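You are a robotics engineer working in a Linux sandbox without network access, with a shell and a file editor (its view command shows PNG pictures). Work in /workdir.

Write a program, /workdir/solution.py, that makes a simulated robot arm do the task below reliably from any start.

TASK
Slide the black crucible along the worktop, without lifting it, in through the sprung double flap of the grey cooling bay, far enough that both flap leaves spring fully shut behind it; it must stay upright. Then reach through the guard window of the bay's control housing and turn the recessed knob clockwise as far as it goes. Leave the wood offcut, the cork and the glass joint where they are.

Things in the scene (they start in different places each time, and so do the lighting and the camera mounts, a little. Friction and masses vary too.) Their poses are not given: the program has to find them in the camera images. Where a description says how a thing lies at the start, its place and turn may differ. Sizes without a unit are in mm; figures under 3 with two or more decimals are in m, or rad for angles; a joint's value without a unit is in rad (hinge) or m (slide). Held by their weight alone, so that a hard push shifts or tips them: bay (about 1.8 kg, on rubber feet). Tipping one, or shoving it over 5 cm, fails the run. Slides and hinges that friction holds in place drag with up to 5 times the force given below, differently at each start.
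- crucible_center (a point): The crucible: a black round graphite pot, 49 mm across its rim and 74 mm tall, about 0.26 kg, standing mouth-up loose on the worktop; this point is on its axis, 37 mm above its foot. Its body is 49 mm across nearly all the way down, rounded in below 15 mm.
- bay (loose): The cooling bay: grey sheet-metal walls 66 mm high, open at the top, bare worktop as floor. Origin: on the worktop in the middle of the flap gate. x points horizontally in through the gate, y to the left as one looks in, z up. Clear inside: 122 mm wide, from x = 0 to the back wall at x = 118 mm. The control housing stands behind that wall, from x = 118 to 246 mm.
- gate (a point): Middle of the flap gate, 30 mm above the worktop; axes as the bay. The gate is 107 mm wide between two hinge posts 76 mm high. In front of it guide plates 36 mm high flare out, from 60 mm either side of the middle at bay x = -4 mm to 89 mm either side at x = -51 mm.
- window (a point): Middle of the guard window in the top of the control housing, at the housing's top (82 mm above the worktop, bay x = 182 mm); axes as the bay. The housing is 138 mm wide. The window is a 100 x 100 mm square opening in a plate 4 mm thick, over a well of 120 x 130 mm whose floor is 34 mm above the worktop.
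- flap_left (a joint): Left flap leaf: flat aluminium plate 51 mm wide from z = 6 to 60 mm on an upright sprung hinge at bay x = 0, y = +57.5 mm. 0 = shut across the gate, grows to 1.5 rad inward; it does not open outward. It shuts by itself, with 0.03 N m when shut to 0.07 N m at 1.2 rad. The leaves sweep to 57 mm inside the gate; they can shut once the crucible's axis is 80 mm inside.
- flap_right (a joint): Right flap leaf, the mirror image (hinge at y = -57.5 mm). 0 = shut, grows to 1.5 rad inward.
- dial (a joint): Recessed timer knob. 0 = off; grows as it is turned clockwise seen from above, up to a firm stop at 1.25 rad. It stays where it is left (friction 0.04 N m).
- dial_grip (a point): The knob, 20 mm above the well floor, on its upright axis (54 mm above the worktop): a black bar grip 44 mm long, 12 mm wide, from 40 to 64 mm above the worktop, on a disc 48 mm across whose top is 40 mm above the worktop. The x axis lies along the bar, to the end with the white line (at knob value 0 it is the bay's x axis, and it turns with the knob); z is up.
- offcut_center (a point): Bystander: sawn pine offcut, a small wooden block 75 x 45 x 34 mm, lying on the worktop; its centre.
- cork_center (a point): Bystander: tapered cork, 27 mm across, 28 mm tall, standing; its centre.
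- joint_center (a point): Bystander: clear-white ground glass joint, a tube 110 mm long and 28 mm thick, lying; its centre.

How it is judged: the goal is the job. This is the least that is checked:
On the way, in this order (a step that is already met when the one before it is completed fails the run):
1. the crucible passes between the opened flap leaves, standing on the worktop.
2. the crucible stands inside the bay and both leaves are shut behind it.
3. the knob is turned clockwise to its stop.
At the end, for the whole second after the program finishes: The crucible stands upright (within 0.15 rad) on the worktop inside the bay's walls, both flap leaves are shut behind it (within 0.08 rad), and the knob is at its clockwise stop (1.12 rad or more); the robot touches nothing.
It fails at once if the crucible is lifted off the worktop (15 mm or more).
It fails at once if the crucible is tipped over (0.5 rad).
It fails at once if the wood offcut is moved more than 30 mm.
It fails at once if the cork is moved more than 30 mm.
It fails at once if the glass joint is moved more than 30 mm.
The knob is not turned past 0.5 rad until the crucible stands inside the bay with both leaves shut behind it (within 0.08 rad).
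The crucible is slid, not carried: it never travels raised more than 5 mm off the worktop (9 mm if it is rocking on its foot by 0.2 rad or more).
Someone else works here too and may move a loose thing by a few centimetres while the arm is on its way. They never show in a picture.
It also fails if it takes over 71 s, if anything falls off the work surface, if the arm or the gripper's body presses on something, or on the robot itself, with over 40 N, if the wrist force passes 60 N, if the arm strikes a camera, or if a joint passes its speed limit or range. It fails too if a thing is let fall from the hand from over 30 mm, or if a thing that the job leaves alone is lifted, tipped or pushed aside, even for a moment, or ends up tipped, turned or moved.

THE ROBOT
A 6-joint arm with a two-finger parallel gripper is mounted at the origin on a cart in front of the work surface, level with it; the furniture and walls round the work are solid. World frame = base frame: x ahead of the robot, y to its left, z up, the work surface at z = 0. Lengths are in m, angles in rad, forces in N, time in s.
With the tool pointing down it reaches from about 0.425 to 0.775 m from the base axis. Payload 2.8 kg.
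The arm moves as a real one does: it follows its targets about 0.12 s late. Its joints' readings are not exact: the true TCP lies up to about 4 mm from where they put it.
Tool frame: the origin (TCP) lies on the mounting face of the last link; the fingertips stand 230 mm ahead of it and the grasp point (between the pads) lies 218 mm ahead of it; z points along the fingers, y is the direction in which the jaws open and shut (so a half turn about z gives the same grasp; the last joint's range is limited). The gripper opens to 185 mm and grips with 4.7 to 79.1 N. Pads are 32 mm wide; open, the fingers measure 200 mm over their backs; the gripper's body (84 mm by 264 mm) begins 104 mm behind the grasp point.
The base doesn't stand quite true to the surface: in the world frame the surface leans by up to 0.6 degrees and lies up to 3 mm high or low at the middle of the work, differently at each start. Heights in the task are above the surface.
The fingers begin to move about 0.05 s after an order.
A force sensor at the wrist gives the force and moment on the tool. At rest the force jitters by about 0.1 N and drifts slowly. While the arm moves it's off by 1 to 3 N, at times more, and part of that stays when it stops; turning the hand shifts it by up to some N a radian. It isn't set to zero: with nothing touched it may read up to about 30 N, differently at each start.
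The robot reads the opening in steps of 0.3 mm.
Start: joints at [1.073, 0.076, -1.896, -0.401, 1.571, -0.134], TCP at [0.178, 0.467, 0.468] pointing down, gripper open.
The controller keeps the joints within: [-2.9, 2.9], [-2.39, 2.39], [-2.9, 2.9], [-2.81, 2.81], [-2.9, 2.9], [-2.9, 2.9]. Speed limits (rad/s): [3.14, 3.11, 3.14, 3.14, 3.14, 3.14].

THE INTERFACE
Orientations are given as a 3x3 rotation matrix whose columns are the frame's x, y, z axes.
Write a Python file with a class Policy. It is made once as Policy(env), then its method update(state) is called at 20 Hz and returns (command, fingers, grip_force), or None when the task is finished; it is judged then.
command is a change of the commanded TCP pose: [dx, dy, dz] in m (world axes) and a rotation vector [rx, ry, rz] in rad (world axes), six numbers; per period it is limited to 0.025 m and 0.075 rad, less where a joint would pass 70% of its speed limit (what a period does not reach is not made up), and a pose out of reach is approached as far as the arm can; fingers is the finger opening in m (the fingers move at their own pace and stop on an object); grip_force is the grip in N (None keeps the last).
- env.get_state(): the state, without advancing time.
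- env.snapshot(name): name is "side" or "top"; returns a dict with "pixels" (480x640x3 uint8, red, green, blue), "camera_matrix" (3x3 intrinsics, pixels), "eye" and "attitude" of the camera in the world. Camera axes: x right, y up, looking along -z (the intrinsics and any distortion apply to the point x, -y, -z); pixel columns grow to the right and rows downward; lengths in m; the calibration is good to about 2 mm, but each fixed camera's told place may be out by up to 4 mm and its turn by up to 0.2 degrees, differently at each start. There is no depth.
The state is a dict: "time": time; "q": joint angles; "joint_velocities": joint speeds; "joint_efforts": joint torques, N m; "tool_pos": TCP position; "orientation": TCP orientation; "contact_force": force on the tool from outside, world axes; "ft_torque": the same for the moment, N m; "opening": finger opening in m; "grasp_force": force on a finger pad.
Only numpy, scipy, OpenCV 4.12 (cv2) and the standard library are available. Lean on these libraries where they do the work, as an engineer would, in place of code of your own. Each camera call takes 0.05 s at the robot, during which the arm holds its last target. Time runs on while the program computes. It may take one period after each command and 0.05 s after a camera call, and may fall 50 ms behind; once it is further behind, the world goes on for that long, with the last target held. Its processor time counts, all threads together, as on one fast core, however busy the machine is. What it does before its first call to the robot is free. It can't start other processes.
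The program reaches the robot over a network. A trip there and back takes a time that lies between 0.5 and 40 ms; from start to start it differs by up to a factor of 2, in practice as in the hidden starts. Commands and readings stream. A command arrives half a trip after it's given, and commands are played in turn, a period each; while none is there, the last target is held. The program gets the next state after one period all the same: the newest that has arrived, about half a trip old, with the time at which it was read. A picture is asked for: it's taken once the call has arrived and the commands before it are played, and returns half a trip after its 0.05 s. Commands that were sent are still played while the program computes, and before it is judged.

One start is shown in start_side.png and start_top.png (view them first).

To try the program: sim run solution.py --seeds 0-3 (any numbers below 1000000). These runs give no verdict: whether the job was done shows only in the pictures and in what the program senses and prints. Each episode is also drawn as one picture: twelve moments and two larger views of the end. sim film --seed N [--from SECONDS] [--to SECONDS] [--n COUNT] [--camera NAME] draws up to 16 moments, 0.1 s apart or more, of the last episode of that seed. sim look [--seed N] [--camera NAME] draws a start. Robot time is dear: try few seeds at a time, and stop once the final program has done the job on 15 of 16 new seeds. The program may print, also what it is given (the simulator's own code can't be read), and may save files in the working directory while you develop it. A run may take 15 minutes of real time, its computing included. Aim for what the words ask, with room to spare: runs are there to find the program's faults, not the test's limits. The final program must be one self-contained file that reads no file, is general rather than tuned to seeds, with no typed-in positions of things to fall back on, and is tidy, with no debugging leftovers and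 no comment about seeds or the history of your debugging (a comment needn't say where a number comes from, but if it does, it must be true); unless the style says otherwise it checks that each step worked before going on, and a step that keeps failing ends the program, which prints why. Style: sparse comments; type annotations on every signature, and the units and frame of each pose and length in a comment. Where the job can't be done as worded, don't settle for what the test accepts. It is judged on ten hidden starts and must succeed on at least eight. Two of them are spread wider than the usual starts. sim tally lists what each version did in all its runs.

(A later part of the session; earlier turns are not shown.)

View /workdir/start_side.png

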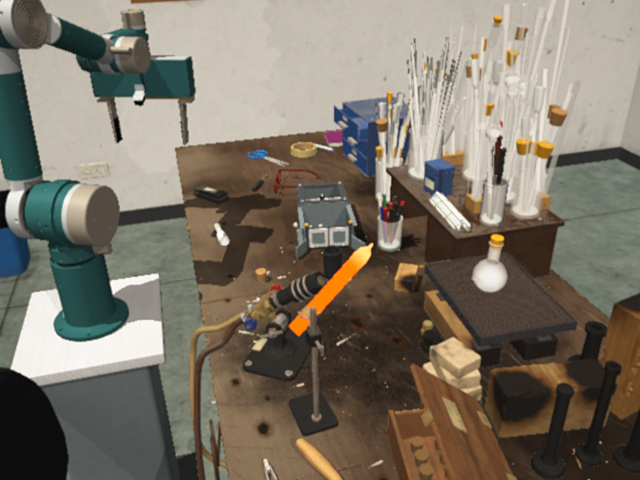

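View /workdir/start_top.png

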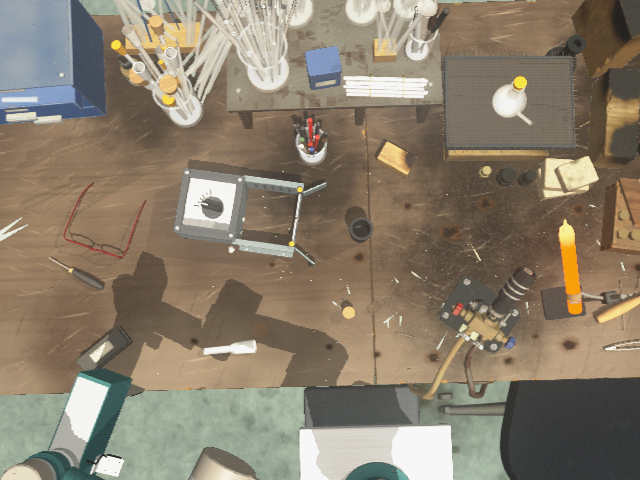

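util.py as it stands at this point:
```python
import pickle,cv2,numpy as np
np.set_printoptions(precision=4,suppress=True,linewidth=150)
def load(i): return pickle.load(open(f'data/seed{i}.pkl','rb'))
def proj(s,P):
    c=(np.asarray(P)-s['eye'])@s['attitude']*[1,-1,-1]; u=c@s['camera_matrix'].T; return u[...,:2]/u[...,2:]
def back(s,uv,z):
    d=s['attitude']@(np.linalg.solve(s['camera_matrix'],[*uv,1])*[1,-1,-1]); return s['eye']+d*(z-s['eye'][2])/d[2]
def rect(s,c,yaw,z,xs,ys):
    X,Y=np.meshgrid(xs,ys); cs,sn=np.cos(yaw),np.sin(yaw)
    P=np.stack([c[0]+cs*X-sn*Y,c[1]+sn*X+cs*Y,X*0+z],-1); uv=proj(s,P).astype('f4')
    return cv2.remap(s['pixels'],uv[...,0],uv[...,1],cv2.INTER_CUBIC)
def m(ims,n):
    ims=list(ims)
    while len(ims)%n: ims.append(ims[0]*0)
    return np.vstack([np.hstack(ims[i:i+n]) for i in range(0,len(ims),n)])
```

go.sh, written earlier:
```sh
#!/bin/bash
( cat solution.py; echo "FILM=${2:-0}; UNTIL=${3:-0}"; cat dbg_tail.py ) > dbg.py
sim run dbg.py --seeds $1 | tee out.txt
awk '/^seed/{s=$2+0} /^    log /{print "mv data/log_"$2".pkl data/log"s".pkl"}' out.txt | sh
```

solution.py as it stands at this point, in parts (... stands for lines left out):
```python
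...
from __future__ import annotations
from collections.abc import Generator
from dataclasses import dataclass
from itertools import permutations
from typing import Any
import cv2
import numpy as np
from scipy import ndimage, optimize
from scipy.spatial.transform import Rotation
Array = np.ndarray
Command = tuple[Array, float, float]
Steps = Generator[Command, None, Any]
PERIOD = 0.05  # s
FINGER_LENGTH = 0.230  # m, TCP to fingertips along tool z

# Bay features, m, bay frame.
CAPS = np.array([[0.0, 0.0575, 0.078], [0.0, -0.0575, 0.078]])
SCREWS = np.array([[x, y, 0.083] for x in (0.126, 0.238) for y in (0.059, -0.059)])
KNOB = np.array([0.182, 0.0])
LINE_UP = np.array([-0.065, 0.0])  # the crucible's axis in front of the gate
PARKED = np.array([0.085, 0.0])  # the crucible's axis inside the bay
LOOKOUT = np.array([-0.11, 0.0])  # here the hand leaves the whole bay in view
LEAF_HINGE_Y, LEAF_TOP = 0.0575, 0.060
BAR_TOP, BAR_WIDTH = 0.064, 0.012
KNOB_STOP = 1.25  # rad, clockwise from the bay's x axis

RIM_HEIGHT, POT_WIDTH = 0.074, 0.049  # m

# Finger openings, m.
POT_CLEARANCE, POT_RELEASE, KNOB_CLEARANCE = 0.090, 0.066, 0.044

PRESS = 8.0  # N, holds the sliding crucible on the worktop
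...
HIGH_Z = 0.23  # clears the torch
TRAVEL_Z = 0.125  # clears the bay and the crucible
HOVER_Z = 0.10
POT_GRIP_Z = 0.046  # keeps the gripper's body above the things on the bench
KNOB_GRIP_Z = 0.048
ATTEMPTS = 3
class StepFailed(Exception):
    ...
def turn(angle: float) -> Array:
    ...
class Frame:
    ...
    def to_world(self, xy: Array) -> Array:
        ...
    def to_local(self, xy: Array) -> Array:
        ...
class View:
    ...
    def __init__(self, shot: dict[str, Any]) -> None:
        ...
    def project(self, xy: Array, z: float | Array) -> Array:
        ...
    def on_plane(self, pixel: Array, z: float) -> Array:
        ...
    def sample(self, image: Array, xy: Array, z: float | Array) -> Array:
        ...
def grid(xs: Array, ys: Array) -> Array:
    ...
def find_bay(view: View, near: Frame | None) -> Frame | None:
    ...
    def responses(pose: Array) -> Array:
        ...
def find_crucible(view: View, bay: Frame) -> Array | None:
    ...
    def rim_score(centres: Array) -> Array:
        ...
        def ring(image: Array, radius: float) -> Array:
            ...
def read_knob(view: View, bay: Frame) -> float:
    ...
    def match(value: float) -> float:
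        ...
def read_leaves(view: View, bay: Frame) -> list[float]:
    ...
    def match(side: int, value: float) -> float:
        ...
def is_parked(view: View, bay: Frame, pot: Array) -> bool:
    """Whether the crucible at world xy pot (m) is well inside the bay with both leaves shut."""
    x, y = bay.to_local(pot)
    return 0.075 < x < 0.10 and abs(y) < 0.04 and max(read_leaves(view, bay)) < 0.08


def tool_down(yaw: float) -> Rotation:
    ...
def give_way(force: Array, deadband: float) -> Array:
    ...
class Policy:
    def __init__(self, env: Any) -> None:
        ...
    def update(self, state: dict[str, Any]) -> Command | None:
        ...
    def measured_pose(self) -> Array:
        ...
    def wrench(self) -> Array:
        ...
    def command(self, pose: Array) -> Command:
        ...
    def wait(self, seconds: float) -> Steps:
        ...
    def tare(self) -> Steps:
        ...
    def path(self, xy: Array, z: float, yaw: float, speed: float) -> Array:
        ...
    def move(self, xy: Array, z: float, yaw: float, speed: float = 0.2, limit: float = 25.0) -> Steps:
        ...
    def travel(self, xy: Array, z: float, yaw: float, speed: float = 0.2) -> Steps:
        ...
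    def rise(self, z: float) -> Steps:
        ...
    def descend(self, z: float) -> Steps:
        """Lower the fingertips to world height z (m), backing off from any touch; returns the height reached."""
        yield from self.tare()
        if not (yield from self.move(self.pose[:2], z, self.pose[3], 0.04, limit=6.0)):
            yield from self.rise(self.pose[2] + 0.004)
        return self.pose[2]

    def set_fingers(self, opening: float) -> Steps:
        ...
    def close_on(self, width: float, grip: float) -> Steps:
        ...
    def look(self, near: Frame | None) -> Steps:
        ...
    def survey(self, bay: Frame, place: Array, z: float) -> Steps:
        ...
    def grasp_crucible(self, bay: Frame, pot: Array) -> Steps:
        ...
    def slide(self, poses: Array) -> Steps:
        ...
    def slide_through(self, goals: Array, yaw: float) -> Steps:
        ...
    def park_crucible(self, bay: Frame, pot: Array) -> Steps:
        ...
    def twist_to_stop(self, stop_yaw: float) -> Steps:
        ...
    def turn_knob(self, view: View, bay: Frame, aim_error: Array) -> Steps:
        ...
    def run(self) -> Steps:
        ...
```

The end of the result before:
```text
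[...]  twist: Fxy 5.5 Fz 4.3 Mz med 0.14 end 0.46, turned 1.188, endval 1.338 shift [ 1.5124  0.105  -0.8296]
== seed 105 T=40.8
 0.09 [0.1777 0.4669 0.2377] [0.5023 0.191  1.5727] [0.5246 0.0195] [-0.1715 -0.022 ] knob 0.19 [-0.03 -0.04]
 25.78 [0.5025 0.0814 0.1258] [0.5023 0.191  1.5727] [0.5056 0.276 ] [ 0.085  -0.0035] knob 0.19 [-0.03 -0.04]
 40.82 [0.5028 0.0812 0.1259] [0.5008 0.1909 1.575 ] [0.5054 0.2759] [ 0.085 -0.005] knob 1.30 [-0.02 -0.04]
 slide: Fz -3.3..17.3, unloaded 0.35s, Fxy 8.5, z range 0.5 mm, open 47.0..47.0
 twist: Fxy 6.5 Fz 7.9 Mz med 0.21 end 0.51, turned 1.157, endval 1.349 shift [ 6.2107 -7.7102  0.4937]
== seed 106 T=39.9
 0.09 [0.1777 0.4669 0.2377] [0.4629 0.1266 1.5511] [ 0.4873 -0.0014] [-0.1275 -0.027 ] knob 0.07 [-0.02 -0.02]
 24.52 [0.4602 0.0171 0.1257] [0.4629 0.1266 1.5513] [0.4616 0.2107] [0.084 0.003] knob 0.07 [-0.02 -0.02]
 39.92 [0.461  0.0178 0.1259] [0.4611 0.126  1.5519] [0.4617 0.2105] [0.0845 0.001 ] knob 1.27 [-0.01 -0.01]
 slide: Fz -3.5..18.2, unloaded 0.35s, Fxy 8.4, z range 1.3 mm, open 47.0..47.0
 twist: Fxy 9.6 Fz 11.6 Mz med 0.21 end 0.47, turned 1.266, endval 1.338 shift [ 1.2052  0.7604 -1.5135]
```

```bash
cd /workdir; python3 - <<'E'
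s=open('solution.py').read()
s=s.replace("PARKED = np.array([0.085","PARKED = np.array([0.087")
s=s.replace("max(read_leaves(view, bay)) < 0.08","max(read_leaves(view, bay)) < LEAF_SHUT")
s=s.replace("KNOB_STOP = 1.25","LEAF_SHUT = 0.1  # rad, allows for the camera's reading error\nKNOB_STOP = 1.25")
open('solution.py','w').write(s)
E
( cat solution.py; cat <<'E'
_P=Policy
class Policy(_P):
    def run(s):
        np.set_printoptions(precision=4,suppress=True)
        for xy,z in (((.45,.1),.23),((.45,.1),.125),((.40,.05),.125),((.37,.03),.125),((.45,.1),.125),((.45,.1),.23)):
            ok=yield from s.move(np.array(xy),z,1.5)
            yield from s.wait(.2)
            print(ok,s.pose,s.measured_pose(),s.state['q'])
E
) > reach.py; sim run reach.py --seeds 0 | grep -v drawn
cp dbg_tail.py tail0.py
for cfg in "0:0.03,0.025" "1:0.03,0.0" "1:0.0,0.03"; do k=${cfg%%:*}; d=${cfg##*:}
( cat tail0.py; cat <<E
_Q=Policy
class Policy(_Q):
    calls=0
    def look(s,near):
        r=yield from super().look(near); s.calls+=1
        if s.calls-1==$k: r=(r[0],r[1],r[2]+np.array([$d]))
        return r
E
) > dbg_tail.py; ./go.sh 107 | grep -v -E "printed|log"; python3 pl.py 107; done; cp tail0.py dbg_tail.py
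```

```text
seed 0: ran (9.76 s)
  peaks (forces smoothed over 0.04 s; joint_speed as a share of its limit): {'wrist_N': 1.78, 'joint_speed': 0.27}
  printed:
    True [0.45 0.1  0.23 1.5 ] [0.4499 0.1006 0.2308 1.5003] [ 0.0734 -0.022  -2.0285 -0.4362  1.5725 -1.4269]
    True [0.45  0.1   0.125 1.5  ] [0.4509 0.1007 0.1263 1.5003] [ 0.0734  0.1913 -2.2679 -0.8903  1.5726 -1.4269]
    True [0.4   0.05  0.125 1.5  ] [0.4003 0.0504 0.1258 1.4998] [-0.0425  0.0507 -2.4455 -0.9259  1.5726 -1.5423]
    True [0.37  0.03  0.125 1.5  ] [0.3706 0.0304 0.1265 1.4996] [-0.1007 -0.0394 -2.5355 -0.9281  1.5731 -1.6003]
    True [0.45  0.1   0.125 1.5  ] [0.4498 0.1002 0.1255 1.4995] [ 0.0723  0.1909 -2.2708 -0.8909  1.5731 -1.4272]
    True [0.45 0.1  0.23 1.5 ] [0.4497 0.1005 0.2296 1.5   ] [ 0.073  -0.0198 -2.0289 -0.4362  1.5731 -1.427 ]
1 run
seed 107: ran (43.03 s, 0.48 s of it while the program computed)
  peaks (forces smoothed over 0.04 s; joint_speed as a share of its limit): {'wrist_N': 16.88, 'joint_speed': 0.48}
    Done: crucible in the bay, leaves shut, knob at its stop.
seed 107 drawn, picture: /workdir/pics/film_38_107.png
1 run
== seed 107 T=41.5
 0.09 [0.1777 0.4669 0.2377] [0.5169 0.1192 1.6848] [ 0.5695 -0.0385] [-0.1627 -0.0343] knob 0.00 [-0.    0.01]
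 25.88 [0.529  0.0104 0.1258] [0.5169 0.1192 1.6846] [0.5084 0.2057] [ 0.0868 -0.0014] knob 0.00 [-0.    0.01]
 41.50 [0.5288 0.0099 0.1262] [0.5169 0.1192 1.6847] [0.5084 0.2057] [ 0.0868 -0.0014] knob 1.25 [-0.    0.01]
 slide: Fz -4.9..16.7, unloaded 0.25s, Fxy 6.6, z range 0.6 mm, open 47.3..47.3
 twist: Fxy 5.7 Fz 3.4 Mz med -0.03 end 0.12, turned 1.331, endval 1.330 shift [ 0.1742  0.18   -0.0255]
seed 107: ran (52.83 s, 0.57 s of it while the program computed)
  peaks (forces smoothed over 0.04 s; joint_speed as a share of its limit): {'wrist_N': 34.32, 'joint_speed': 0.48}
    Done: crucible in the bay, leaves shut, knob at its stop.
seed 107 drawn, picture: /workdir/pics/film_39_107.png
1 run
== seed 107 T=51.3
 0.09 [0.1777 0.4669 0.2377] [0.5169 0.1192 1.6848] [ 0.5695 -0.0385] [-0.1627 -0.0343] knob 0.00 [-0.    0.01]
 17.10 [ 0.6087 -0.1277  0.2306] [0.5169 0.1192 1.6846] [ 0.5713 -0.0401] [-0.1645 -0.0359] knob 0.00 [-0.    0.01]
 35.67 [0.529  0.0105 0.1258] [0.5169 0.1193 1.6848] [0.5083 0.2042] [ 0.0854 -0.0011] knob 0.00 [-0.    0.01]
 51.31 [0.5289 0.0106 0.1262] [0.5169 0.1192 1.6848] [0.5083 0.2042] [ 0.0854 -0.0011] knob 1.26 [-0.    0.01]
 slide: Fz -4.7..17.7, unloaded 0.20s, Fxy 6.0, z range 0.6 mm, open 47.3..47.3
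 twist: Fxy 6.0 Fz 3.3 Mz med -0.02 end 0.11, turned 1.331, endval 1.330 shift [ 0.6075  0.6249 -0.3102]
seed 107: ran (55.69 s, 0.53 s of it while the program computed)
  peaks (forces smoothed over 0.04 s; joint_speed as a share of its limit): {'wrist_N': 16.7, 'joint_speed': 0.48}
    Done: crucible in the bay, leaves shut, knob at its stop.
seed 107 drawn, picture: /workdir/pics/film_40_107.png
1 run
== seed 107 T=54.2
 0.09 [0.1777 0.4669 0.2377] [0.5169 0.1192 1.6848] [ 0.5695 -0.0385] [-0.1627 -0.0343] knob 0.00 [-0.    0.01]
 20.14 [ 0.5787 -0.0977  0.2307] [0.5169 0.1192 1.6846] [ 0.5708 -0.0386] [-0.1629 -0.0356] knob 0.00 [-0.    0.01]
 38.46 [0.529  0.0106 0.1258] [0.5169 0.1193 1.6848] [0.5079 0.2052] [ 0.0864 -0.0008] knob 0.00 [-0.    0.01]
 54.17 [0.529  0.0106 0.1261] [0.5169 0.1196 1.6893] [0.5078 0.2053] [ 0.0862 -0.0011] knob 1.31 [-0.   -0.01]
 slide: Fz -4.8..16.8, unloaded 0.30s, Fxy 6.2, z range 0.8 mm, open 47.3..47.3
 twist: Fxy 7.1 Fz 10.8 Mz med -0.03 end 0.16, turned 1.336, endval 1.340 shift [-1.2248 -0.5582 -1.2423]
```

```bash
cd /workdir; sed -i 's/self.pose\[3\], 0.04, limit=6.0/self.pose[3], 0.025, limit=6.0/' solution.py; cat solution.py; awk 'length>120' solution.py
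```

```text
"""Slide the crucible into the cooling bay, then turn the timer knob to its stop.

Lengths are in m, angles in rad, forces in N. Frames: world (the robot's base) and
bay (origin on the worktop in the middle of the gate, x inward, z up).
"""
from __future__ import annotations

from collections.abc import Generator
from dataclasses import dataclass
from itertools import permutations
from typing import Any

import cv2
import numpy as np
from scipy import ndimage, optimize
from scipy.spatial.transform import Rotation

Array = np.ndarray
Command = tuple[Array, float, float]
Steps = Generator[Command, None, Any]

PERIOD = 0.05  # s
FINGER_LENGTH = 0.230  # m, TCP to fingertips along tool z

# Bay features, m, bay frame.
CAPS = np.array([[0.0, 0.0575, 0.078], [0.0, -0.0575, 0.078]])
SCREWS = np.array([[x, y, 0.083] for x in (0.126, 0.238) for y in (0.059, -0.059)])
KNOB = np.array([0.182, 0.0])
LINE_UP = np.array([-0.065, 0.0])  # the crucible's axis in front of the gate
PARKED = np.array([0.087, 0.0])  # the crucible's axis inside the bay
LOOKOUT = np.array([-0.11, 0.0])  # here the hand leaves the whole bay in view
LEAF_HINGE_Y, LEAF_TOP = 0.0575, 0.060
BAR_TOP, BAR_WIDTH = 0.064, 0.012
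LEAF_SHUT = 0.1  # rad, allows for the camera's reading error
KNOB_STOP = 1.25  # rad, clockwise from the bay's x axis

RIM_HEIGHT, POT_WIDTH = 0.074, 0.049  # m

# Finger openings, m.
POT_CLEARANCE, POT_RELEASE, KNOB_CLEARANCE = 0.090, 0.066, 0.044

PRESS = 8.0  # N, holds the sliding crucible on the worktop

# Fingertip heights, m, world z.
HIGH_Z = 0.23  # clears the torch
TRAVEL_Z = 0.125  # clears the bay and the crucible
HOVER_Z = 0.10
POT_GRIP_Z = 0.046  # keeps the gripper's body above the things on the bench
KNOB_GRIP_Z = 0.048

ATTEMPTS = 3


class StepFailed(Exception):
    """A step could not be completed."""


def turn(angle: float) -> Array:
    return np.array([[np.cos(angle), -np.sin(angle)], [np.sin(angle), np.cos(angle)]])


@dataclass
class Frame:
    origin: Array  # m, world xy
    yaw: float  # rad, about world z

    def to_world(self, xy: Array) -> Array:
        """Points in this frame (m) to world xy (m)."""
        return self.origin + np.asarray(xy) @ turn(self.yaw).T

    def to_local(self, xy: Array) -> Array:
        """World xy (m) to points in this frame (m)."""
        return (np.asarray(xy) - self.origin) @ turn(self.yaw)


class View:
    """A calibrated picture, read on horizontal world planes."""

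    def __init__(self, shot: dict[str, Any]) -> None:
        self.rgb = shot["pixels"].astype(np.float32)
        self.eye = np.asarray(shot["eye"])  # m, world
        self.matrix = shot["camera_matrix"] @ np.diag([1, -1, -1]) @ np.transpose(shot["attitude"])
        self.grey = cv2.cvtColor(self.rgb, cv2.COLOR_RGB2GRAY)
        self.log_grey = np.log(self.grey + 10)

    def project(self, xy: Array, z: float | Array) -> Array:
        """World points (m) to pixels."""
        z = np.broadcast_to(z, xy.shape[:-1])[..., None]
        ray = (np.concatenate([xy, z], -1) - self.eye) @ self.matrix.T
        return ray[..., :2] / ray[..., 2:]

    def on_plane(self, pixel: Array, z: float) -> Array:
        """World xy (m) at which a pixel's ray reaches height z (m)."""
        ray = np.linalg.solve(self.matrix, [*pixel, 1.0])
        return self.eye[:2] + ray[:2] * (z - self.eye[2]) / ray[2]

    def sample(self, image: Array, xy: Array, z: float | Array) -> Array:
        """Values of a one-channel image at world points (m)."""
        pixels = self.project(xy, z)
        return ndimage.map_coordinates(image, [pixels[..., 1], pixels[..., 0]], order=1, mode="nearest")


def grid(xs: Array, ys: Array) -> Array:
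    return np.stack(np.meshgrid(xs, ys, indexing="ij"), -1)


def find_bay(view: View, near: Frame | None) -> Frame | None:
    """The bay frame, from the yellow post caps and the housing's white screws."""
    red, green, blue = cv2.split(view.rgb)
    kernel = cv2.getStructuringElement(cv2.MORPH_ELLIPSE, (9, 9))
    yellow = cv2.morphologyEx(np.minimum(red, green) - blue, cv2.MORPH_TOPHAT, kernel)
    yellow = cv2.GaussianBlur(yellow, (0, 0), 1.2)
    white = cv2.GaussianBlur(view.log_grey, (0, 0), 1.0) - cv2.GaussianBlur(view.log_grey, (0, 0), 2.2)
    peaks = np.argwhere((yellow == cv2.dilate(yellow, kernel)) & (yellow > 35))
    caps = [view.on_plane(peak[::-1], CAPS[0, 2]) for peak in peaks]
    if near is not None:
        caps = [cap for cap in caps if np.linalg.norm(cap - near.origin) < 0.16]
    marks = np.vstack([CAPS, SCREWS])

    def responses(pose: Array) -> Array:
        xy = Frame(pose[:2], pose[2]).to_world(marks[:, :2])
        return np.r_[view.sample(yellow, xy[:2], CAPS[:, 2]) / 100, view.sample(white, xy[2:], SCREWS[:, 2]) / 0.15]

    best, best_score = None, 0.6
    patch = grid(*[np.linspace(-0.03, 0.03, 5)] * 2) + KNOB
    for left, right in permutations(caps, 2):
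        across = left - right
        if abs(np.linalg.norm(across) - 2 * LEAF_HINGE_Y) > 0.006:
            continue
        guess = Frame((left + right) / 2, np.arctan2(-across[0], across[1]))
        if np.median(view.sample(view.grey, guess.to_world(patch), 0.082)) < 90:
            continue
        trials = [np.r_[guess.origin, guess.yaw + d] for d in np.linspace(-0.04, 0.04, 9)]
        start = max(trials, key=lambda pose: responses(pose).sum())
        simplex = start + np.vstack([np.zeros(3), np.diag([0.001, 0.001, 0.006])])
        fit = optimize.minimize(lambda pose: -responses(pose).sum(), start, method="Nelder-Mead",
                                options={"initial_simplex": simplex, "xatol": 1e-4, "fatol": 1e-2})
        score = np.sort(responses(fit.x))[1]
        if score > best_score:
            best, best_score = Frame(fit.x[:2], fit.x[2]), score
    return best


def find_crucible(view: View, bay: Frame) -> Array | None:
    """World xy (m) of the crucible's rim, in front of the gate or inside the bay."""
    red, _, blue = cv2.split(cv2.GaussianBlur(view.rgb, (0, 0), 0.7))
    warmth = (red - blue) / (red + blue + 20)
    angles = np.linspace(0, 2 * np.pi, 32, endpoint=False)
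    circle = np.stack([np.cos(angles), np.sin(angles)], -1)

    def rim_score(centres: Array) -> Array:
        # The rim is an even grey ring, lighter than the pot's inside and less brown than the worktop.
        def ring(image: Array, radius: float) -> Array:
            return view.sample(image, centres[..., None, :] + radius * circle, RIM_HEIGHT)

        # Each term is clipped so that a shadow's edge across the pot costs little.
        rim, rim_warmth = ring(view.log_grey, 0.0215), ring(warmth, 0.020)
        inside = np.clip(rim - ring(view.log_grey, 0.016), -0.2, 0.2)
        outside = np.minimum(abs(rim - ring(view.log_grey, 0.027)), 0.2)
        brown = np.clip(ring(warmth, 0.029) - rim_warmth, -0.06, 0.06)
        rough = np.minimum(abs(rim - np.roll(rim, 2, -1)), 0.15)
        tinted = np.minimum(abs(ring(warmth, 0.011) - rim_warmth), 0.1)
        return (inside + 0.5 * outside + 3 * brown - rough - 2 * tinted).mean(-1) - 2 * rim_warmth.std(-1)

    places = bay.to_world(grid(np.arange(-0.32, 0.105, 0.003), np.arange(-0.15, 0.15, 0.003))).reshape(-1, 2)
    dark = view.sample(cv2.blur(view.grey, (13, 13)), places, RIM_HEIGHT) < 110
    places = places[dark]
    if not len(places):
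        return None
    near = places[np.argmax(rim_score(places))] + grid(*[np.linspace(-0.003, 0.003, 13)] * 2).reshape(-1, 2)
    scores = rim_score(near)
    return near[np.argmax(scores)] if scores.max() > 0.16 else None


def read_knob(view: View, bay: Frame) -> float:
    """The knob's value (rad), from its black bar with the white line."""
    body = grid(np.linspace(-0.019, 0.004, 12), np.linspace(-0.004, 0.004, 5))
    line = grid(np.linspace(0.010, 0.020, 6), np.zeros(1))
    edges = grid(np.linspace(0.010, 0.020, 6), np.array([-0.0045, 0.0045]))

    def match(value: float) -> float:
        knob = Frame(bay.to_world(KNOB), bay.yaw - value)
        dark_body, white_line, dark_edges = (
            view.sample(view.log_grey, knob.to_world(part), BAR_TOP).mean() for part in (body, line, edges))
        return white_line - dark_edges - dark_body

    return max(np.arange(-0.2, 1.5, 0.01), key=match)


def read_leaves(view: View, bay: Frame) -> list[float]:
    """The opening (rad) of the left and right leaf, from their bright top edges."""
    strip = grid(np.linspace(0.015, 0.048, 12), np.array([-0.005, 0.0, 0.005]))

    def match(side: int, value: float) -> float:
        leaf = Frame(bay.to_world([0.0, side * LEAF_HINGE_Y]), bay.yaw - side * (np.pi / 2 - value))
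        before, edge, behind = view.sample(view.log_grey, leaf.to_world(strip), LEAF_TOP).T
        return np.mean(edge - (before + behind) / 2)

    return [max(np.arange(-0.1, 1.3, 0.01), key=lambda value: match(side, value)) for side in (1, -1)]


def is_parked(view: View, bay: Frame, pot: Array) -> bool:
    """Whether the crucible at world xy pot (m) is well inside the bay with both leaves shut."""
    x, y = bay.to_local(pot)
    return 0.075 < x < 0.10 and abs(y) < 0.04 and max(read_leaves(view, bay)) < LEAF_SHUT


def tool_down(yaw: float) -> Rotation:
    """The tool pointing down with its x axis at this heading (rad, world)."""
    return Rotation.from_euler("xz", [np.pi, yaw])


def give_way(force: Array, deadband: float) -> Array:
    """One period's shift (m) along a force (N) that exceeds the deadband (N)."""
    size = np.linalg.norm(force)
    return force / max(size, 1e-9) * min(6e-5 * max(size - deadband, 0.0), 0.001)


class Policy:
    def __init__(self, env: Any) -> None:
        self.env = env
        self.state = env.get_state()
        self.target = np.array(self.state["tool_pos"])  # m, world, commanded TCP
        self.attitude = Rotation.from_matrix(self.state["orientation"])  # commanded
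        self.pose = self.measured_pose()  # commanded fingertips: x, y, z (m), yaw (rad), world
        self.home = self.pose.copy()
        self.fingers = POT_CLEARANCE  # m
        self.grip = 20.0  # N
        self.zero = np.zeros(6)
        self.steps = self.run()

    def update(self, state: dict[str, Any]) -> Command | None:
        self.state = state
        try:
            return next(self.steps, None)
        except StepFailed as failure:
            print(f"Stopped: {failure}")
            return None

    def measured_pose(self) -> Array:
        """Fingertips: x, y, z (m) and yaw (rad), world."""
        axes = np.asarray(self.state["orientation"])
        return np.r_[self.state["tool_pos"] + FINGER_LENGTH * axes[:, 2], np.arctan2(axes[1, 0], axes[0, 0])]

    def wrench(self) -> Array:
        """Force (N) and moment (N m) on the tool since the last tare, world axes."""
        return np.r_[self.state["contact_force"], self.state["ft_torque"]] - self.zero

    def command(self, pose: Array) -> Command:
        """One period's step to a fingertip pose: x, y, z (m), yaw (rad), world."""
        target, attitude = pose[:3] + [0, 0, FINGER_LENGTH], tool_down(pose[3])
        step = np.r_[target - self.target, (attitude * self.attitude.inv()).as_rotvec()]
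        self.pose, self.target, self.attitude = np.array(pose), target, attitude
        return step, self.fingers, self.grip

    def wait(self, seconds: float) -> Steps:
        for _ in range(round(seconds / PERIOD)):
            yield self.command(self.pose)

    def tare(self) -> Steps:
        yield from self.wait(0.3)
        readings = []
        for _ in range(4):
            yield self.command(self.pose)
            readings.append(self.wrench())
        self.zero = self.zero + np.mean(readings, axis=0)

    def path(self, xy: Array, z: float, yaw: float, speed: float) -> Array:
        """Poses, one a period, on a smooth straight line to a fingertip pose (m, rad, world)."""
        change = np.r_[xy, z, yaw] - self.pose
        duration = 0.25 + max(np.linalg.norm(change[:3]) / speed, abs(change[3]) / 0.8)
        phase = np.linspace(0, np.pi, int(duration / PERIOD) + 2)[1:]
        return self.pose + np.outer((1 - np.cos(phase)) / 2, change)

    def move(self, xy: Array, z: float, yaw: float, speed: float = 0.2, limit: float = 25.0) -> Steps:
        """Move the fingertips (m, rad, world); False if a force above the limit (N) stopped them."""
        before = self.wrench()[:3]
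        poses = self.path(xy, z, yaw, speed)
        for pose in [*poses, *[poses[-1]] * 4]:
            yield self.command(pose)
            if np.linalg.norm(self.wrench()[:3] - before) > limit:
                yield self.command(self.measured_pose())
                return False
        return True

    def travel(self, xy: Array, z: float, yaw: float, speed: float = 0.2) -> Steps:
        if not (yield from self.move(xy, z, yaw, speed)):
            raise StepFailed("the arm met an obstacle")

    def rise(self, z: float) -> Steps:
        """Lift the fingertips straight up to world height z (m), if they are below it."""
        if self.pose[2] < z - 0.001:
            for pose in self.path(self.pose[:2], z, self.pose[3], 0.12):
                yield self.command(pose)

    def descend(self, z: float) -> Steps:
        """Lower the fingertips to world height z (m), backing off from any touch; returns the height reached."""
        yield from self.tare()
        if not (yield from self.move(self.pose[:2], z, self.pose[3], 0.025, limit=6.0)):
            yield from self.rise(self.pose[2] + 0.004)
        return self.pose[2]

    def set_fingers(self, opening: float) -> Steps:
        self.fingers = opening
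        for _ in range(30):
            yield self.command(self.pose)
            if abs(self.state["opening"] - opening) < 0.002:
                return

    def close_on(self, width: float, grip: float) -> Steps:
        """Close slowly, giving way sideways to the first finger that touches; True if this width (m) is held."""
        yield from self.tare()
        self.grip = grip
        held = 0
        for _ in range(70):
            self.fingers = max(self.fingers - (0.002 if self.state["grasp_force"] < 3 else 0.004), 0.0)
            jaw_axis = turn(self.pose[3])[:, 1]
            shift = give_way(self.wrench()[:2] @ jaw_axis, 1.0) * jaw_axis
            yield self.command(self.pose + np.r_[shift, 0, 0])
            held = held + 1 if self.state["grasp_force"] > 0.7 * grip else 0
            if held >= 5 or self.state["opening"] < width - 0.008:
                break
        return held >= 5 and abs(self.state["opening"] - width) < 0.006

    def look(self, near: Frame | None) -> Steps:
        """The top camera's view, the bay frame and the crucible's world xy (m); None if either is not seen."""
        for _ in range(2):
            yield from self.wait(0.1)
            view = View(self.env.snapshot("top"))
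            bay = find_bay(view, near)
            pot = find_crucible(view, bay) if bay else None
            if pot is not None:
                return view, bay, pot
        return None

    def survey(self, bay: Frame, place: Array, z: float) -> Steps:
        """Look with the fingertips at a bay xy (m) and world height z (m), or else from the start pose."""
        yield from self.rise(z)
        yield from self.travel(bay.to_world(place), z, bay.yaw)
        seen = yield from self.look(bay)
        if seen is None:
            yield from self.rise(HIGH_Z)
            yield from self.travel(self.home[:2], HIGH_Z, self.home[3], 0.25)
            seen = yield from self.look(bay)
        if seen is None:
            raise StepFailed("the bay or the crucible is no longer in sight")
        return seen

    def grasp_crucible(self, bay: Frame, pot: Array) -> Steps:
        """Grasp the crucible last seen at world xy pot (m); returns the bay and where it was grasped."""
        for _ in range(ATTEMPTS):
            x, y = bay.to_local(pot)
            self.fingers = POT_CLEARANCE if x < LINE_UP[0] else POT_RELEASE
            yield from self.travel(pot, HIGH_Z, bay.yaw)
            yield from self.travel(pot, HOVER_Z, bay.yaw)
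            # Things may have been moved meanwhile, and the hand hides the crucible: step aside and look.
            _, bay, pot = yield from self.survey(bay, np.array([min(x - 0.09, -0.11), y]), HIGH_Z)
            yield from self.travel(pot, HIGH_Z, bay.yaw)
            yield from self.travel(pot, HOVER_Z, bay.yaw)
            if (yield from self.descend(POT_GRIP_Z)) < RIM_HEIGHT - 0.012:
                if (yield from self.close_on(POT_WIDTH, 50.0)):
                    return bay, pot
                yield from self.set_fingers(POT_RELEASE)
            yield from self.rise(HIGH_Z)
        raise StepFailed("the crucible could not be grasped")

    def slide(self, poses: Array) -> Steps:
        """Follow fingertip poses (m, rad, world) while pressing the crucible on the worktop; False if it jams."""
        for pose in poses:
            force = self.wrench()[:3]
            if np.linalg.norm(force[:2]) > 20:
                return False
            lift = 1.5e-5 * (force[2] - PRESS) if force[2] > 0 else -2.5e-4
            yield self.command(np.r_[pose[:2], self.pose[2] + min(lift, 2e-4), pose[3]])
        return True

    def slide_through(self, goals: Array, yaw: float) -> Steps:
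        """Slide by way of fingertip xy goals (m, world) at a yaw (rad), giving up at a jam."""
        yield from self.slide(np.tile(self.pose, (10, 1)))
        for goal in goals:
            if not (yield from self.slide(self.path(goal, self.pose[2], yaw, 0.035))):
                return
        yield from self.slide(np.tile(self.pose, (5, 1)))
        shortfall = goals[-1] - self.measured_pose()[:2]
        yield from self.slide(self.path(self.pose[:2] + shortfall, self.pose[2], yaw, 0.02))
        yield from self.slide(np.tile(self.pose, (5, 1)))

    def park_crucible(self, bay: Frame, pot: Array) -> Steps:
        """Slide the crucible in; returns the view, the bay and the hand's aiming error (m, world xy)."""
        for _ in range(2):
            bay, pot = yield from self.grasp_crucible(bay, pot)
            hand = self.pose[:2] - pot
            bay = find_bay(View(self.env.snapshot("top")), bay) or bay
            goals = [LINE_UP, PARKED] if bay.to_local(pot)[0] < LINE_UP[0] else [PARKED]
            yield from self.slide_through(bay.to_world(goals) + hand, bay.yaw)
            released_at = self.measured_pose()[:2]
            yield from self.set_fingers(POT_RELEASE)
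            view, bay, pot = yield from self.survey(bay, LOOKOUT, TRAVEL_Z)
            if is_parked(view, bay, pot):
                # The jaws centred the crucible, so its place shows the aiming error along them.
                jaw_axis = turn(bay.yaw)[:, 1]
                return view, bay, np.clip((pot - released_at) @ jaw_axis, -0.012, 0.012) * jaw_axis
            yield from self.rise(HIGH_Z)
        raise StepFailed("the crucible is not inside the bay with both leaves shut")

    def twist_to_stop(self, stop_yaw: float) -> Steps:
        """Turn the knob about its own axis to a stop near this tool yaw (rad, world); True if one was felt."""
        # The jaws form a loose slot: clamped on the bar they could pull the bay off its feet.
        self.fingers, self.grip = BAR_WIDTH + 0.002, 25.0
        yield from self.wait(0.2)
        moments = [self.wrench()[5]] * 20
        while self.pose[3] > stop_yaw - 0.3:
            wrench = self.wrench()
            far = self.pose[3] > stop_yaw + 0.04
            if wrench[5] - np.median(moments[-20:]) > (0.5 if far else 0.22):
                yield self.command(np.r_[self.pose[:3], self.measured_pose()[3]])
                return True
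            moments.append(wrench[5])
            shift = np.r_[give_way(wrench[:2], 1.5), 0.5 * give_way(wrench[2] - 2.0, 3.0)]
            yield self.command(self.pose + np.r_[shift, -(0.3 if far else 0.1) * PERIOD])
        return False

    def turn_knob(self, view: View, bay: Frame, aim_error: Array) -> Steps:
        """Turn the knob to its stop; aim_error (m, world xy) is where the hand lands off its aim."""
        value = read_knob(view, bay)
        for _ in range(ATTEMPTS):
            knob, yaw = bay.to_world(KNOB) - aim_error, bay.yaw - value
            self.fingers = KNOB_CLEARANCE
            yield from self.travel(knob, self.pose[2], yaw)
            yield from self.travel(knob, HOVER_Z, yaw)
            stop_felt = False
            if (yield from self.descend(KNOB_GRIP_Z)) < BAR_TOP - 0.008:
                if (yield from self.close_on(BAR_WIDTH, 10.0)):
                    stop_felt = yield from self.twist_to_stop(bay.yaw - KNOB_STOP)
                yield from self.set_fingers(BAR_WIDTH + 0.02)
            view, bay, pot = yield from self.survey(bay, LOOKOUT, TRAVEL_Z)
            if not is_parked(view, bay, pot):
                raise StepFailed("the crucible or the leaves were disturbed")
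            value = read_knob(view, bay)
            if stop_felt and value > KNOB_STOP - 0.1:
                return
        raise StepFailed(f"the knob could not be turned to its stop; it reads {value:.2f} rad")

    def run(self) -> Steps:
        seen = yield from self.look(None)
        if seen is None:
            raise StepFailed("the bay or the crucible is not in sight")
        _, bay, pot = seen
        view, bay, aim_error = yield from self.park_crucible(bay, pot)
        yield from self.turn_knob(view, bay, aim_error)
        print("Done: crucible in the bay, leaves shut, knob at its stop.")
```

```bash
cd /workdir; python3 - <<'E'
s=open('solution.py').read()
s=s.replace("speed: float = 0.2, limit: float = 25.0) -> Steps","speed: float, limit: float) -> Steps")
s=s.replace('''        if not (yield from self.move(xy, z, yaw, speed)):''','''        """Move the fingertips (m, rad, world) through free space."""
        if not (yield from self.move(xy, z, yaw, speed, limit=25.0)):''')
s=s.replace('''    def set_fingers(self, opening: float) -> Steps:
''','''    def set_fingers(self, opening: float) -> Steps:
        """Open the fingers to this width (m)."""
''')
s=s.replace("self.home = self.pose.copy()","self.home = self.pose.copy()  # m, rad, world")
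s=s.replace("hand = self.pose[:2] - pot\n","hand = self.pose[:2] - pot  # m, world xy\n")
s=s.replace("# Things may have been moved meanwhile, and the hand hides the crucible: step aside and look.","# Things may have been moved during the approach, and the hand hides the crucible: look from aside.")
s=s.replace('''        # The rim is an even grey ring, lighter than the pot's inside and less brown than the worktop.
        def ring''','''        def ring''').replace("        # Each term is clipped","        # The rim is an even grey ring, lighter than the pot's inside and less brown than the worktop.\n        # Each term is clipped")
s=s.replace("white screws.\"\"\"","white screws, close to `near` if given.\"\"\"")
open('solution.py','w').write(s)
E
sim run solution.py --seeds 2000-2007 > f1.txt; grep -v -E "printed" f1.txt
```

```text
seed 2000: ran (43.95 s, 0.52 s of it while the program computed)
  peaks (forces smoothed over 0.04 s; joint_speed as a share of its limit): {'wrist_N': 16.76, 'joint_speed': 0.47}
    Done: crucible in the bay, leaves shut, knob at its stop.
seed 2001: ran (44.55 s, 0.47 s of it while the program computed)
  peaks (forces smoothed over 0.04 s; joint_speed as a share of its limit): {'wrist_N': 16.99, 'joint_speed': 0.47}
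    Done: crucible in the bay, leaves shut, knob at its stop.
seed 2002: ran (43.03 s, 0.52 s of it while the program computed)
  peaks (forces smoothed over 0.04 s; joint_speed as a share of its limit): {'wrist_N': 14.2, 'joint_speed': 0.45}
    Done: crucible in the bay, leaves shut, knob at its stop.
seed 2003: ran (42.71 s, 0.3 s of it while the program computed)
  peaks (forces smoothed over 0.04 s; joint_speed as a share of its limit): {'wrist_N': 15.71, 'joint_speed': 0.48}
    Done: crucible in the bay, leaves shut, knob at its stop.
seed 2004: ran (44.03 s, 0.45 s of it while the program computed)
  peaks (forces smoothed over 0.04 s; joint_speed as a share of its limit): {'wrist_N': 17.26, 'joint_speed': 0.46}
    Done: crucible in the bay, leaves shut, knob at its stop.
seed 2005: ran (45.56 s, 0.45 s of it while the program computed)
  peaks (forces smoothed over 0.04 s; joint_speed as a share of its limit): {'wrist_N': 17.72, 'joint_speed': 0.48}
    Done: crucible in the bay, leaves shut, knob at its stop.
seed 2006: ran (43.54 s, 0.33 s of it while the program computed)
  peaks (forces smoothed over 0.04 s; joint_speed as a share of its limit): {'wrist_N': 13.93, 'joint_speed': 0.47}
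    Done: crucible in the bay, leaves shut, knob at its stop.
seed 2007: ran (44.36 s, 0.39 s of it while the program computed)
  peaks (forces smoothed over 0.04 s; joint_speed as a share of its limit): {'wrist_N': 18.06, 'joint_speed': 0.48}
    Done: crucible in the bay, leaves shut, knob at its stop.
seed 2000 drawn, picture: /workdir/pics/film_48_2000.png
seed 2001 drawn, picture: /workdir/pics/film_48_2001.png
seed 2002 drawn, picture: /workdir/pics/film_48_2002.png
seed 2003 drawn, picture: /workdir/pics/film_48_2003.png
seed 2004 drawn, picture: /workdir/pics/film_48_2004.png
seed 2005 drawn, picture: /workdir/pics/film_48_2005.png
seed 2006 drawn, picture: /workdir/pics/film_48_2006.png
seed 2007 drawn, picture: /workdir/pics/film_48_2007.png
8 run
```

```bash
cd /workdir; sim run solution.py --seeds 2008-2015 > f2.txt; grep -v -E "printed|drawn" f2.txt; sim tally | tail -3; python3 - <<'E'
from util import *; import glob
A=[]
for s in range(2000,2016):
    im=cv2.imread(glob.glob(f'pics/film_*_{s}.png')[0])[675:][100:340,90:420]
    im=cv2.resize(np.clip(im*1.6,0,255).astype('u1'),None,fx=1.45,fy=1.45,interpolation=cv2.INTER_CUBIC); cv2.putText(im,str(s),(5,20),0,.6,(0,255,255)); A.append(im)
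cv2.imwrite('z.png',m(A,4))
E
```

View /workdir/z.png

```text
seed 2008: ran (45.59 s, 0.53 s of it while the program computed)
  peaks (forces smoothed over 0.04 s; joint_speed as a share of its limit): {'wrist_N': 14.12, 'joint_speed': 0.47}
    Done: crucible in the bay, leaves shut, knob at its stop.
seed 2009: ran (44.47 s, 0.53 s of it while the program computed)
  peaks (forces smoothed over 0.04 s; joint_speed as a share of its limit): {'wrist_N': 17.62, 'joint_speed': 0.47}
    Done: crucible in the bay, leaves shut, knob at its stop.
seed 2010: ran (43.6 s, 0.37 s of it while the program computed)
  peaks (forces smoothed over 0.04 s; joint_speed as a share of its limit): {'wrist_N': 19.2, 'joint_speed': 0.49}
    Done: crucible in the bay, leaves shut, knob at its stop.
seed 2011: ran (44.23 s, 0.49 s of it while the program computed)
  peaks (forces smoothed over 0.04 s; joint_speed as a share of its limit): {'wrist_N': 18.49, 'joint_speed': 0.48}
    Done: crucible in the bay, leaves shut, knob at its stop.
seed 2012: ran (44.23 s, 0.54 s of it while the program computed)
  peaks (forces smoothed over 0.04 s; joint_speed as a share of its limit): {'wrist_N': 19.14, 'joint_speed': 0.46}
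    Done: crucible in the bay, leaves shut, knob at its stop.
seed 2013: ran (42.42 s, 0.29 s of it while the program computed)
  peaks (forces smoothed over 0.04 s; joint_speed as a share of its limit): {'wrist_N': 13.94, 'joint_speed': 0.48}
    Done: crucible in the bay, leaves shut, knob at its stop.
seed 2014: ran (43.57 s, 0.49 s of it while the program computed)
  peaks (forces smoothed over 0.04 s; joint_speed as a share of its limit): {'wrist_N': 16.18, 'joint_speed': 0.47}
    Done: crucible in the bay, leaves shut, knob at its stop.
seed 2015: ran (45.58 s, 0.54 s of it while the program computed)
  peaks (forces smoothed over 0.04 s; joint_speed as a share of its limit): {'wrist_N': 18.51, 'joint_speed': 0.46}
    Done: crucible in the bay, leaves shut, knob at its stop.
8 run
version 8, dbg.py: 1 runs, on seeds 107; peak wrist force 34 N, highest fall 0 mm, largest shift of a thing to be left alone 2 mm
version 9, dbg.py: 1 runs, on seeds 107; peak wrist force 17 N, highest fall 0 mm, largest shift of a thing to be left alone 2 mm
version 10, solution.py as it stands: 16 runs, on seeds 2000-2015; peak wrist force 19 N, highest fall 0 mm, largest shift of a thing to be left alone 2 mm
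```

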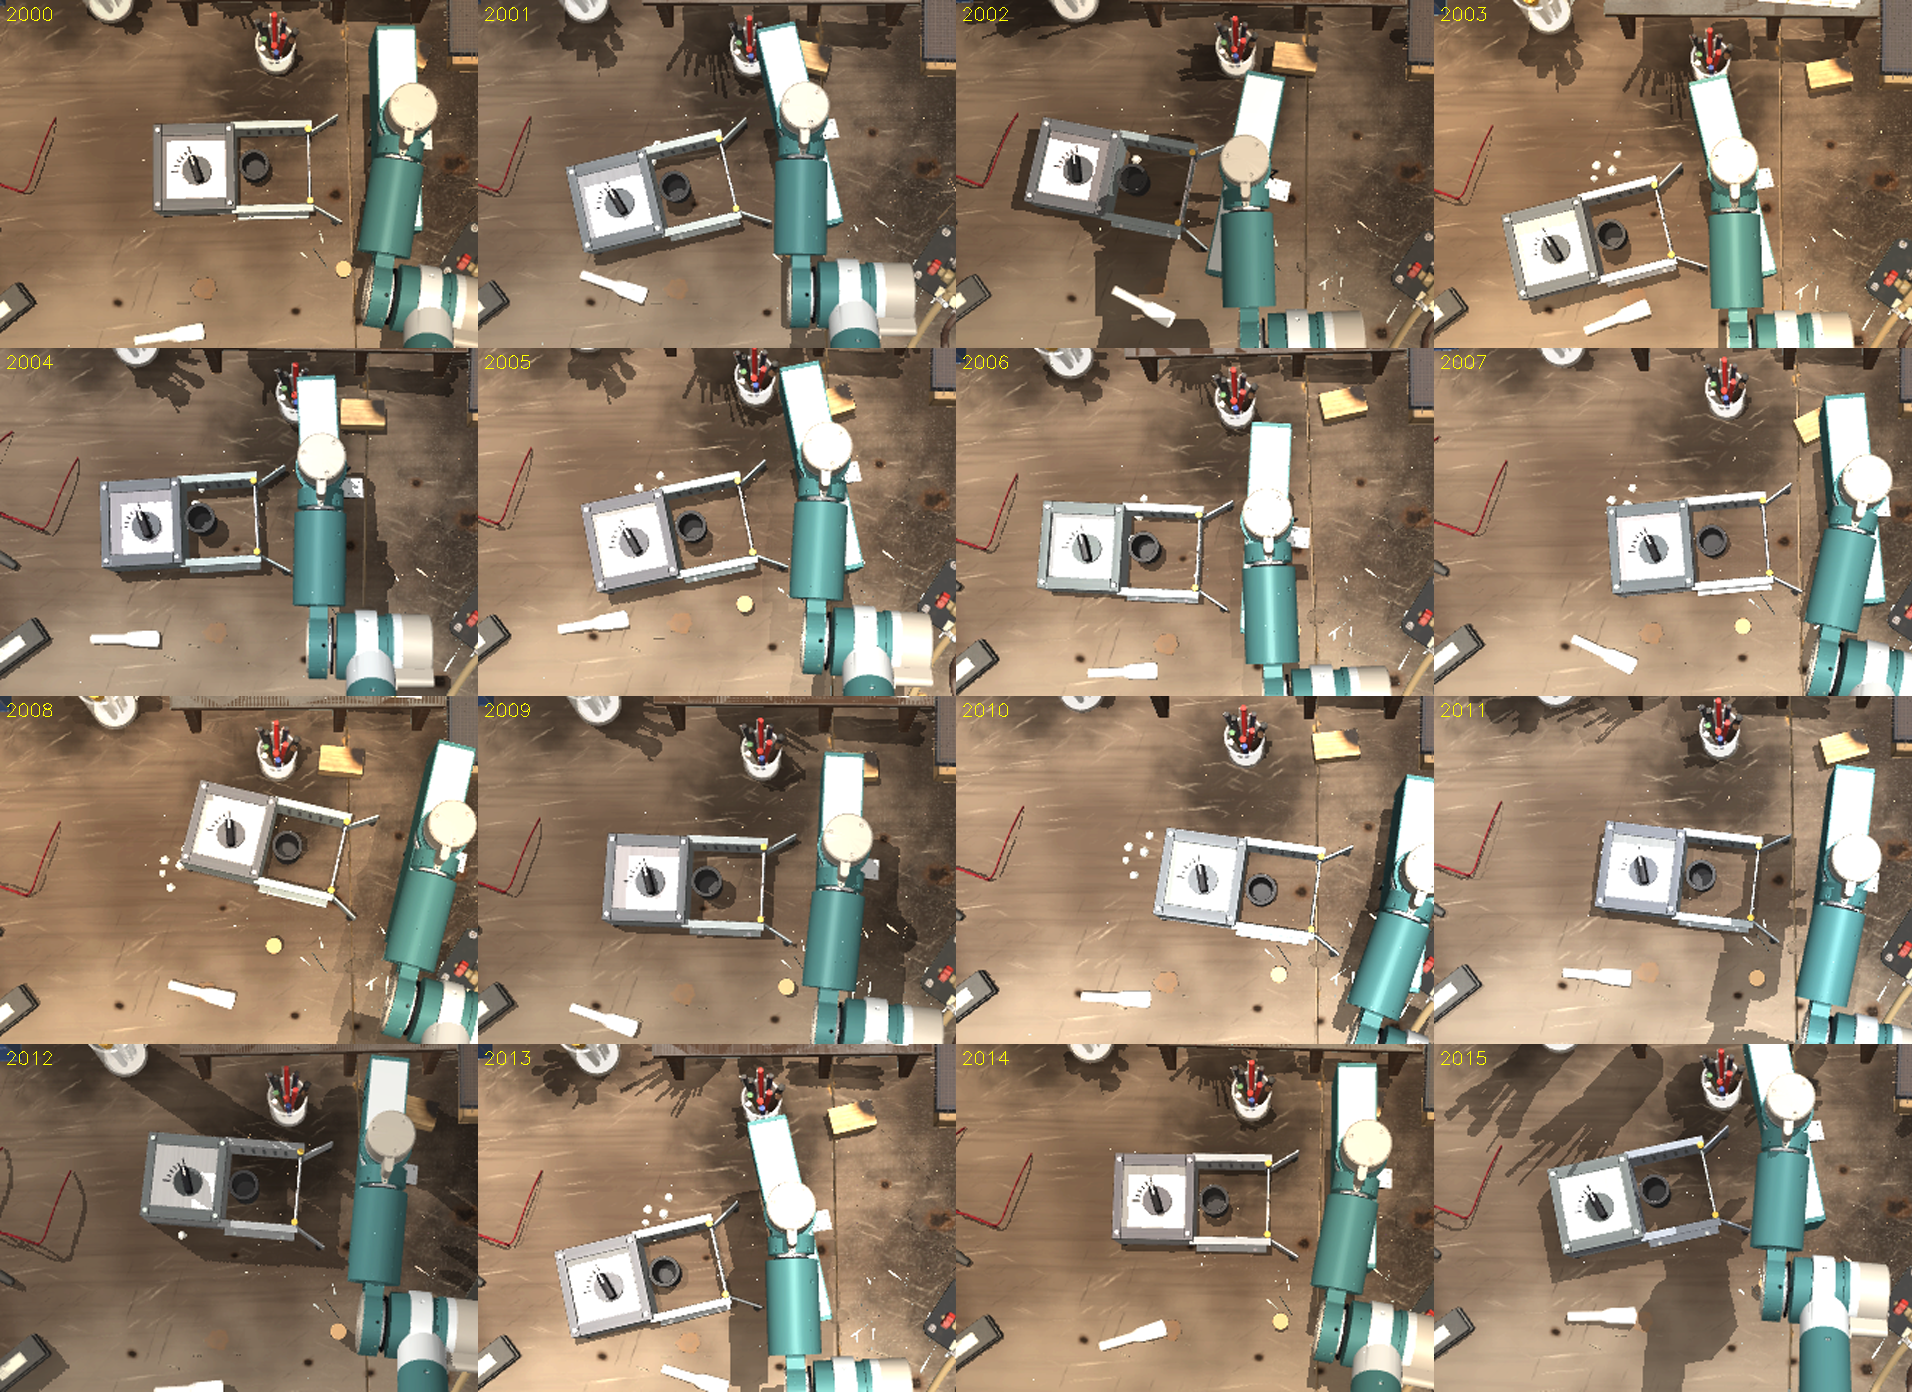

